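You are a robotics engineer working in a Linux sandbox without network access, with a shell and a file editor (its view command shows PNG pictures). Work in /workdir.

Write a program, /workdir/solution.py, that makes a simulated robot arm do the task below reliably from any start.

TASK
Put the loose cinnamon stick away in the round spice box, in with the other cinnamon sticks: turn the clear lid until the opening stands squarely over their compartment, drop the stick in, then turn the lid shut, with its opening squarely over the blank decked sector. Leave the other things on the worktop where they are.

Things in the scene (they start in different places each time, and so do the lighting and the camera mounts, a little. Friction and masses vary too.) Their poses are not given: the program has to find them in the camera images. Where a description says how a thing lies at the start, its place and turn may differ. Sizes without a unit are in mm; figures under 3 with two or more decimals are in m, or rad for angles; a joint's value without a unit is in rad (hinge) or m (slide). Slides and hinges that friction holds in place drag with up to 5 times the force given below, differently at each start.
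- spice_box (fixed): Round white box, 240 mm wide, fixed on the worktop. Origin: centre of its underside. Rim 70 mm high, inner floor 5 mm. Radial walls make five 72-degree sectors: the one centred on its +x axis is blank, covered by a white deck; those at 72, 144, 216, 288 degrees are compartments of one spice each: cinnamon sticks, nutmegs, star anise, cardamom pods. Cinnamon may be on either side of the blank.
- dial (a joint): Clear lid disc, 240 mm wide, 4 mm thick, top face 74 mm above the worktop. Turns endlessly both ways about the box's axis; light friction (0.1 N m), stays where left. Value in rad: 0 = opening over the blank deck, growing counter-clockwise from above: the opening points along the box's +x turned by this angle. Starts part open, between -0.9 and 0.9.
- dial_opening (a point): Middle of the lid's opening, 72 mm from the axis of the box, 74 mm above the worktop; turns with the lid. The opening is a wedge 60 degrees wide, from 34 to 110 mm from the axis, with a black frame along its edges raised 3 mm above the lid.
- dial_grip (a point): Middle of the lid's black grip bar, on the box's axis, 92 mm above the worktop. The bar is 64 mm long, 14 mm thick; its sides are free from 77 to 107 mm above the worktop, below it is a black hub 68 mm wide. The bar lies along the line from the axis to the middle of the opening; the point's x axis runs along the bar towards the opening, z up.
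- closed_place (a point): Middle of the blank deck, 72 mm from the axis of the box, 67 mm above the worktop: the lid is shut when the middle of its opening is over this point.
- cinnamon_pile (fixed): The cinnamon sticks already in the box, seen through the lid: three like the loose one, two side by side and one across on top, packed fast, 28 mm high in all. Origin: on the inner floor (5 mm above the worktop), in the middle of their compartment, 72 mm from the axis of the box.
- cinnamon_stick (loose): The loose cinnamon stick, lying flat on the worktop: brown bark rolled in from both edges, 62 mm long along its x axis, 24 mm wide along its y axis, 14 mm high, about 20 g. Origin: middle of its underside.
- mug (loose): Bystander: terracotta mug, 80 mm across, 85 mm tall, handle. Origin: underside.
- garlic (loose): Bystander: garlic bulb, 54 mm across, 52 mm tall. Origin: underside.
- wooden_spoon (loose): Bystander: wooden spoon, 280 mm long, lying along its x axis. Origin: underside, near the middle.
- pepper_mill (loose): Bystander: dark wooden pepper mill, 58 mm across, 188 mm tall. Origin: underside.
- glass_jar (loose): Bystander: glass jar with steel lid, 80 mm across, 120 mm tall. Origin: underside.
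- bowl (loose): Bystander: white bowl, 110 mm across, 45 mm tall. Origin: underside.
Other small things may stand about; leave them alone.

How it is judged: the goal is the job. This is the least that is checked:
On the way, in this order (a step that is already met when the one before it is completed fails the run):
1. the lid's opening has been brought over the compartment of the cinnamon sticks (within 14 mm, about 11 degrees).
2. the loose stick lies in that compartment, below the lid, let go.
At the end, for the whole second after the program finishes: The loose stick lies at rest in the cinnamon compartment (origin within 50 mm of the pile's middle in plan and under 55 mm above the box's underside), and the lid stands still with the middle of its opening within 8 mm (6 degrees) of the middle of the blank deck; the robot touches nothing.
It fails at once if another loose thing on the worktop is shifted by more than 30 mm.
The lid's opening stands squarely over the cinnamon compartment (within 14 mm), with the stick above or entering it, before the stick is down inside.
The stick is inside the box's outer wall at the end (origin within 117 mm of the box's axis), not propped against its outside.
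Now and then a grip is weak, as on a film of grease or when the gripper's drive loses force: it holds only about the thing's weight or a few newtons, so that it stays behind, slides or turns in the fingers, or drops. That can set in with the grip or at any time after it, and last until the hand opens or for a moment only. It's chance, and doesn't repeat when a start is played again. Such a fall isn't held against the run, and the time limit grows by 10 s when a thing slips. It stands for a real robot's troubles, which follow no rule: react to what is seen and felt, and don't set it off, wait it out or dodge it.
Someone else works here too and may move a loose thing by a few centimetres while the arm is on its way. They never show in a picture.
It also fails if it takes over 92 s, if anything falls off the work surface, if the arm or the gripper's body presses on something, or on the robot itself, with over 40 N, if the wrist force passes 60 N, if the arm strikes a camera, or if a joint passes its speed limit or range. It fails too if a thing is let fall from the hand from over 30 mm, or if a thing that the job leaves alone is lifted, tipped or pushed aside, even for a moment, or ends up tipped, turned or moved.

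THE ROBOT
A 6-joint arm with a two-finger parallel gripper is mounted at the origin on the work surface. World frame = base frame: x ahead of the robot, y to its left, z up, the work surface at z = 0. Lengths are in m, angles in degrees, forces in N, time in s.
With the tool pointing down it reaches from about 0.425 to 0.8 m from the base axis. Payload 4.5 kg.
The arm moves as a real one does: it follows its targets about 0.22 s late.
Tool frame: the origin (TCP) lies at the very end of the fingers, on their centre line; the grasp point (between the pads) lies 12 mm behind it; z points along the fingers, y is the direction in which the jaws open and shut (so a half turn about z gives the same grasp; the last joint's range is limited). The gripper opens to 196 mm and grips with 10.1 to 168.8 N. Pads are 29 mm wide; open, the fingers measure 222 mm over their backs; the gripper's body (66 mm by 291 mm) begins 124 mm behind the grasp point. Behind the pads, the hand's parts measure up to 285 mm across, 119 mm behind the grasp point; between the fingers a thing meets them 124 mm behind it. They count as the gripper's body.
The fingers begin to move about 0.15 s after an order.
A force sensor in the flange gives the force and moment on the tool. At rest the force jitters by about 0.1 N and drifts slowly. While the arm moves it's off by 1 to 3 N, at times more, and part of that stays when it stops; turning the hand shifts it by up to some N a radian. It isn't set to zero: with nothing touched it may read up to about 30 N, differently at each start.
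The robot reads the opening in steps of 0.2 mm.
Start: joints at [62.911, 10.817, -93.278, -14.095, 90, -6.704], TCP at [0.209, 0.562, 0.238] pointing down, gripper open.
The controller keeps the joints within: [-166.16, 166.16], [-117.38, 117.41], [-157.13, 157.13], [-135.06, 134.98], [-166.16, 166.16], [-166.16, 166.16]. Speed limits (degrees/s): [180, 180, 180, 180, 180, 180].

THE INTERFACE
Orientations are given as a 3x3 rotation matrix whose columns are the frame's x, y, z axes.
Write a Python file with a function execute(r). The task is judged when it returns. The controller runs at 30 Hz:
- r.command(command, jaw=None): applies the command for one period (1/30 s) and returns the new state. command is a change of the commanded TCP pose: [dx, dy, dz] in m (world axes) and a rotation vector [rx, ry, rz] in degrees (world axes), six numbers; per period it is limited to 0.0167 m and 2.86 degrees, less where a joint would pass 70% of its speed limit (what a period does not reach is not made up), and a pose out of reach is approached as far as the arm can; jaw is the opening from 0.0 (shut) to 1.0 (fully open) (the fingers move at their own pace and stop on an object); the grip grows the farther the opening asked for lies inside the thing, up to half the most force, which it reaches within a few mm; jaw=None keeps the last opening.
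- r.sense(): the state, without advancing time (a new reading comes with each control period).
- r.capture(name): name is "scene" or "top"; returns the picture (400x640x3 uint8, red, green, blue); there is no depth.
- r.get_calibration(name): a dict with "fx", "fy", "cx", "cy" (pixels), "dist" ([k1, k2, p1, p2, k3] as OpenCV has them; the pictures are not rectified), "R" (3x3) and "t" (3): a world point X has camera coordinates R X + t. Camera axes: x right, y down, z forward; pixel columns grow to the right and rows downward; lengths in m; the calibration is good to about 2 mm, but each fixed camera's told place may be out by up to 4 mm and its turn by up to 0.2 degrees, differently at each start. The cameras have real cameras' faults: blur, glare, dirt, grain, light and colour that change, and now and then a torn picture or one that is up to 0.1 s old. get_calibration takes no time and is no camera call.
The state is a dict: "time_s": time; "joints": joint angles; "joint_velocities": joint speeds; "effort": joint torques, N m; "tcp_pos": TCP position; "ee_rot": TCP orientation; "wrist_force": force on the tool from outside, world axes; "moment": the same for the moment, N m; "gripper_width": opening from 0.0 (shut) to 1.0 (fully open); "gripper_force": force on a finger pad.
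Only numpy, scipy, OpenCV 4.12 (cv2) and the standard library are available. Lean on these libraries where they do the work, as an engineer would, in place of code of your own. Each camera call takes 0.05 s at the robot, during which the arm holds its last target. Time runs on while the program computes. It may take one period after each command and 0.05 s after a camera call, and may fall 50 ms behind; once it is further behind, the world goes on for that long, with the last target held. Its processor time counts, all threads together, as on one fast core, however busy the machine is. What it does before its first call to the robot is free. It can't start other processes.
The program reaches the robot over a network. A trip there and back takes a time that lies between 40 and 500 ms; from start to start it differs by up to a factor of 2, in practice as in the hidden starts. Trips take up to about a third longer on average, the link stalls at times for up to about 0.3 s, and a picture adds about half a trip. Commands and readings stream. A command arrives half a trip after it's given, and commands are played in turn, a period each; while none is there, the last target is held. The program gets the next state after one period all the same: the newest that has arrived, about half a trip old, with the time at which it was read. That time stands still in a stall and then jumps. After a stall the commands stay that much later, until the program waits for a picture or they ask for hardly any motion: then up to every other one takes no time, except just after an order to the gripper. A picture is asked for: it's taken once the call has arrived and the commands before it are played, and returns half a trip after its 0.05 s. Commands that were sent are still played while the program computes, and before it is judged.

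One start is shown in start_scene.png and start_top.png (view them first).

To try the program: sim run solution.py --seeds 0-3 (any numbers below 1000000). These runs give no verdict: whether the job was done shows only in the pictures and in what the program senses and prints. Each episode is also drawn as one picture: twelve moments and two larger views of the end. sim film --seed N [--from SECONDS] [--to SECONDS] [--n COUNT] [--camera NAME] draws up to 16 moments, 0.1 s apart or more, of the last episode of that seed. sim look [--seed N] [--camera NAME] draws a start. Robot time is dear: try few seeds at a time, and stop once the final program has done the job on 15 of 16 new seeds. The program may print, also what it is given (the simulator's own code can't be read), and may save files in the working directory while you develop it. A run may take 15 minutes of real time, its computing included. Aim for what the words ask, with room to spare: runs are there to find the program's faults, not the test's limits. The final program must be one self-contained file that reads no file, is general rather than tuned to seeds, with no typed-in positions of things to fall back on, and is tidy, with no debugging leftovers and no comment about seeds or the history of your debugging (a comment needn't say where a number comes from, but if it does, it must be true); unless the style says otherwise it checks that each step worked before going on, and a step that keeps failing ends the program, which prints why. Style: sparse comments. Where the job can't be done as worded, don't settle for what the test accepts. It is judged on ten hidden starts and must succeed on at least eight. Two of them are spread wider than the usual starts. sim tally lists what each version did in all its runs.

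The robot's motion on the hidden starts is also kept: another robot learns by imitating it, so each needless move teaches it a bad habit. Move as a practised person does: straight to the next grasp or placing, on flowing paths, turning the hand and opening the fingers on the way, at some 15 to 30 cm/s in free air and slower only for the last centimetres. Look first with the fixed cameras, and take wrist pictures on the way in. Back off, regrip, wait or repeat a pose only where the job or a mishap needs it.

View /workdir/start_scene.png

View /workdir/start_top.png

```bash
cd /workdir; ls -la; sim --help; sim run --help; sim look --help; sim film --help; nproc; python3 -V
```

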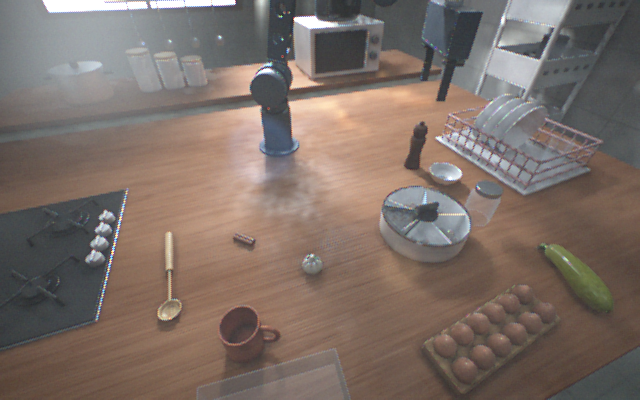

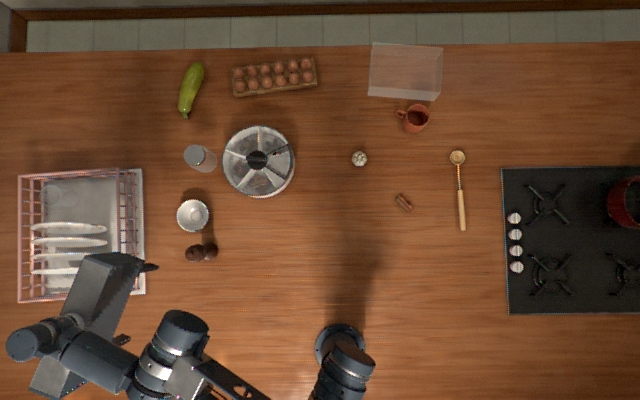

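```text
total 736
drwxr-xr-x  3 agent agent   4096 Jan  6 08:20 .
drwxr-xr-x 23 root  root    4096 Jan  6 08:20 ..
drwxr-xr-x  2 agent agent   4096 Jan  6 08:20 pics
-rw-r--r--  1 agent agent 361300 Jan  1  1970 start_scene.png
-rw-r--r--  1 agent agent 376823 Jan  1  1970 start_top.png
usage: sim [-h] {run,look,film,tally} ...

positional arguments:
  {run,look,film,tally}

options:
  -h, --help            show this help message and exit
usage: sim run [-h] [--seeds SEEDS] [--film] program

positional arguments:
  program

options:
  -h, --help     show this help message and exit
  --seeds SEEDS
  --film
usage: sim look [-h] [--seed SEED] [--camera CAMERA]

options:
  -h, --help       show this help message and exit
  --seed SEED
  --camera CAMERA
usage: sim film [-h] [--seed SEED] [--from START] [--to STOP] [--n N]
                [--camera CAMERA]

options:
  -h, --help       show this help message and exit
  --seed SEED
  --from START
  --to STOP
  --n N
  --camera CAMERA
4
Python 3.13.15
```

```bash
cd /workdir; mkdir -p data; cat > grab.py <<'E'
import numpy as np, pickle, time, os
def execute(r):
    d={'cal':{n:r.get_calibration(n) for n in('scene','top')},'s':r.sense(),'scene':[],'top':[]}
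    for i in range(4):
        for n in('scene','top'):
            d[n].append(r.capture(n))
    s=r.command([0]*6)
    print(s['time_s'])
    k=len(os.listdir('/workdir/data'))
    if k==0: print(d['cal'],d['s'])
    pickle.dump(d,open('/workdir/data/g%03d.pkl'%k,'wb'))
E
time sim run grab.py --seeds 0-0; ls data pics
python3 -c "
import cv2,numpy as np
a=cv2.imread('start_scene.png')[165:275,370:480];b=cv2.imread('start_top.png')[110:220,205:315]
cv2.imwrite('z.png',cv2.resize(np.hstack([a,b]),None,fx=7,fy=7,interpolation=cv2.INTER_CUBIC))"
```

View /workdir/z.png

```text
seed 0: ran (3.18 s)
  peaks (forces smoothed over 0.04 s; joint_speed as a share of its limit): {'wrist_N': 0.04, 'joint_speed': 0.0}
  printed:
    1.75
    {'scene': {'fx': 280.5925925925926, 'fy': 280.5925925925926, 'cx': 319.5, 'cy': 199.5, 'dist': array([ 0.003 , -0.0001,  0.    ,  0.    ,  0.    ]), 'R': array([[ 0.37798176,  0.92579738,  0.00538406],
           [ 0.6056208 , -0.24285404, -0.75778979],
           [-0.70025227,  0.28969142, -0.65247655]]), 't': array([-0.19216432, -0.23851542,  1.25520726])}, 'top': {'fx': 359.50000000000006, 'fy': 359.11111111111114, 'cx': 327.5388888888889, 'cy': 200.0, 'dist': array([-5.457e-02,  6.415e-02,  2.800e-04, -1.000e-05, -2.073e-02]), 'R': array([[ 1.25130823e-02, -9.99921582e-01, -5.02420615e-04],
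           [-9.95983692e-01, -1.24192505e-02, -8.86693114e-02],
           [ 8.86561184e-02,  1.60992913e-03, -9.96060993e-01]]), 't': array([0.00609216, 0.50161768, 1.19195527])}} {'time_s': 0.0, 'joints': array([ 62.91056674,  10.84504746, -93.27868259, -14.07283147,
            90.00018533,  -6.70412441]), 'joint_velocities': array([ 0.02820444, -0.01981023, -0.06799569, -0.03181234, -0.04947948,
           -0.00850031]), 'effort': array([ 1.03686527e-02, -3.73510540e+01,  3.13861168e+01, -8.21805047e+00,
            1.58753716e-03,  5.73362947e-03]), 'tcp_pos': array([0.20891678, 0.56229646, 0.2381053 ]), 'ee_rot': array([[ 3.48331530e-01,  9.37371313e-01, -4.07416200e-04],
           [ 9.37370987e-01, -3.48331752e-01, -7.89420108e-04],
           [-8.81895762e-04, -1.06920211e-04, -9.99999605e-01]]), 'wrist_force': array([  3.45680685,   6.47772172, -10.8395776 ]), 'moment': array([ 0.15876817, -0.20306949, -0.06986305]), 'gripper_force': 0.0, 'gripper_width': 0.9995725190839695}
seed 0 drawn, picture: /workdir/pics/film_1_0.png
1 run
data:
g000.pkl

pics:
film_1_0.png

real	0m9.276s
user	0m0.031s
sys	0m0.005s
```

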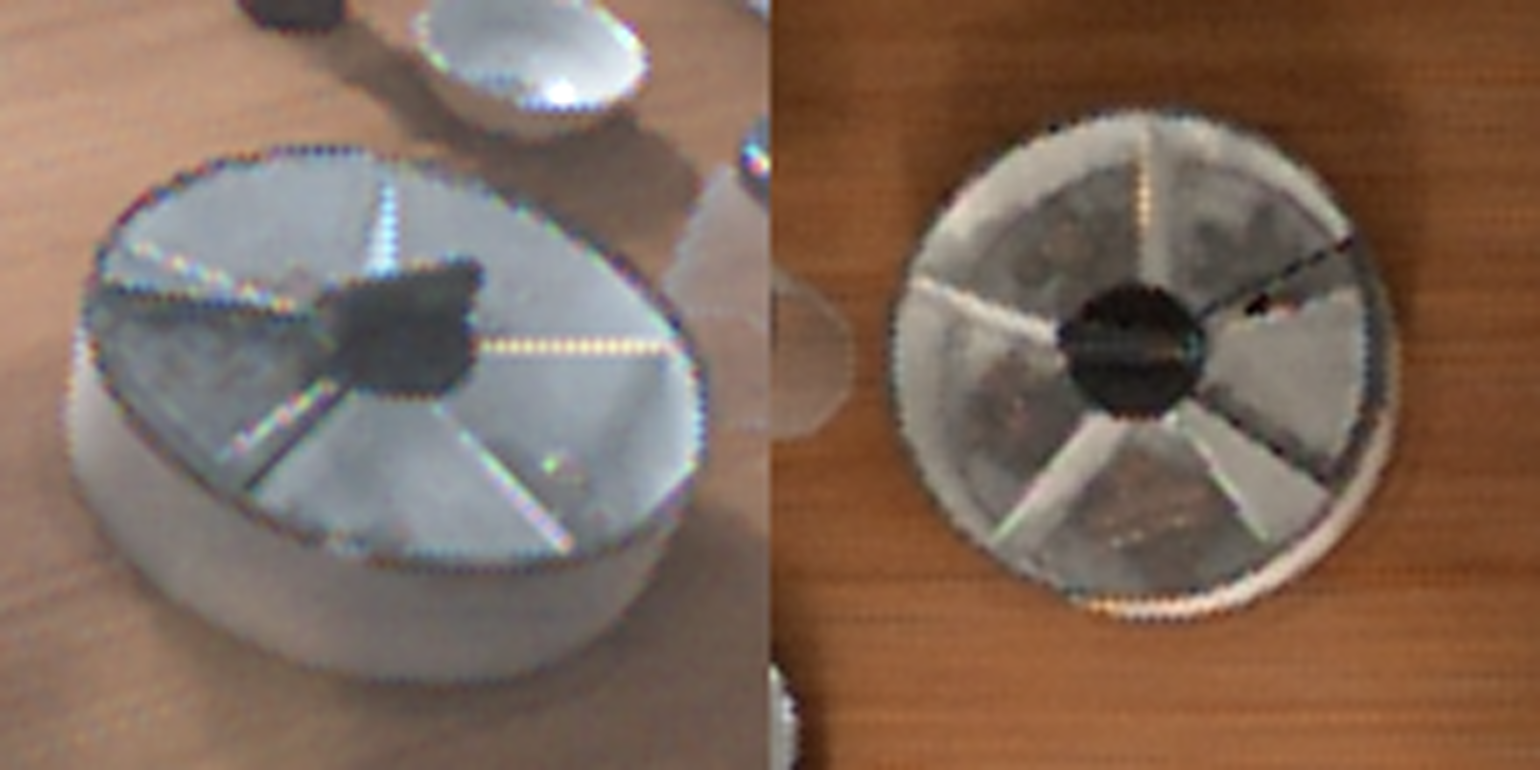

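```bash
cd /workdir; time sim run grab.py --seeds 1-15 | grep -v -e peaks -e printed -e drawn; cat > mont.py <<'E'
import pickle,glob,cv2,numpy as np,sys
fs=sorted(glob.glob('data/g*.pkl'))
for n in('top','scene'):
    ims=[pickle.load(open(f,'rb'))[n][0][...,::-1] for f in fs[:16]]
    cv2.imwrite(n+'_m.png',np.vstack([np.hstack(ims[i:i+4]) for i in range(0,16,4)]))
E
python3 mont.py
```

View /workdir/top_m.png

View /workdir/scene_m.png

View /workdir/pics/film_1_0.png

```text
seed 1: ran (3.28 s)
    1.8667
seed 2: ran (3.13 s)
    1.725
seed 3: ran (3.29 s)
    1.875
seed 4: ran (2.73 s)
    1.275
seed 5: ran (2.78 s)
    1.425
seed 6: ran (3.13 s)
    1.725
seed 7: ran (2.63 s)
    1.25
seed 8: ran (2.98 s)
    1.5917
seed 9: ran (2.71 s)
    1.325
seed 10: ran (3.05 s)
    1.65
seed 11: ran (3.3 s)
    1.875
seed 12: ran (3.39 s)
    1.9417
seed 13: ran (2.78 s)
    1.4
seed 14: ran (3.13 s)
    1.7083
seed 15: ran (2.74 s)
    1.3417
15 run

real	0m45.875s
user	0m0.023s
sys	0m0.013s
```

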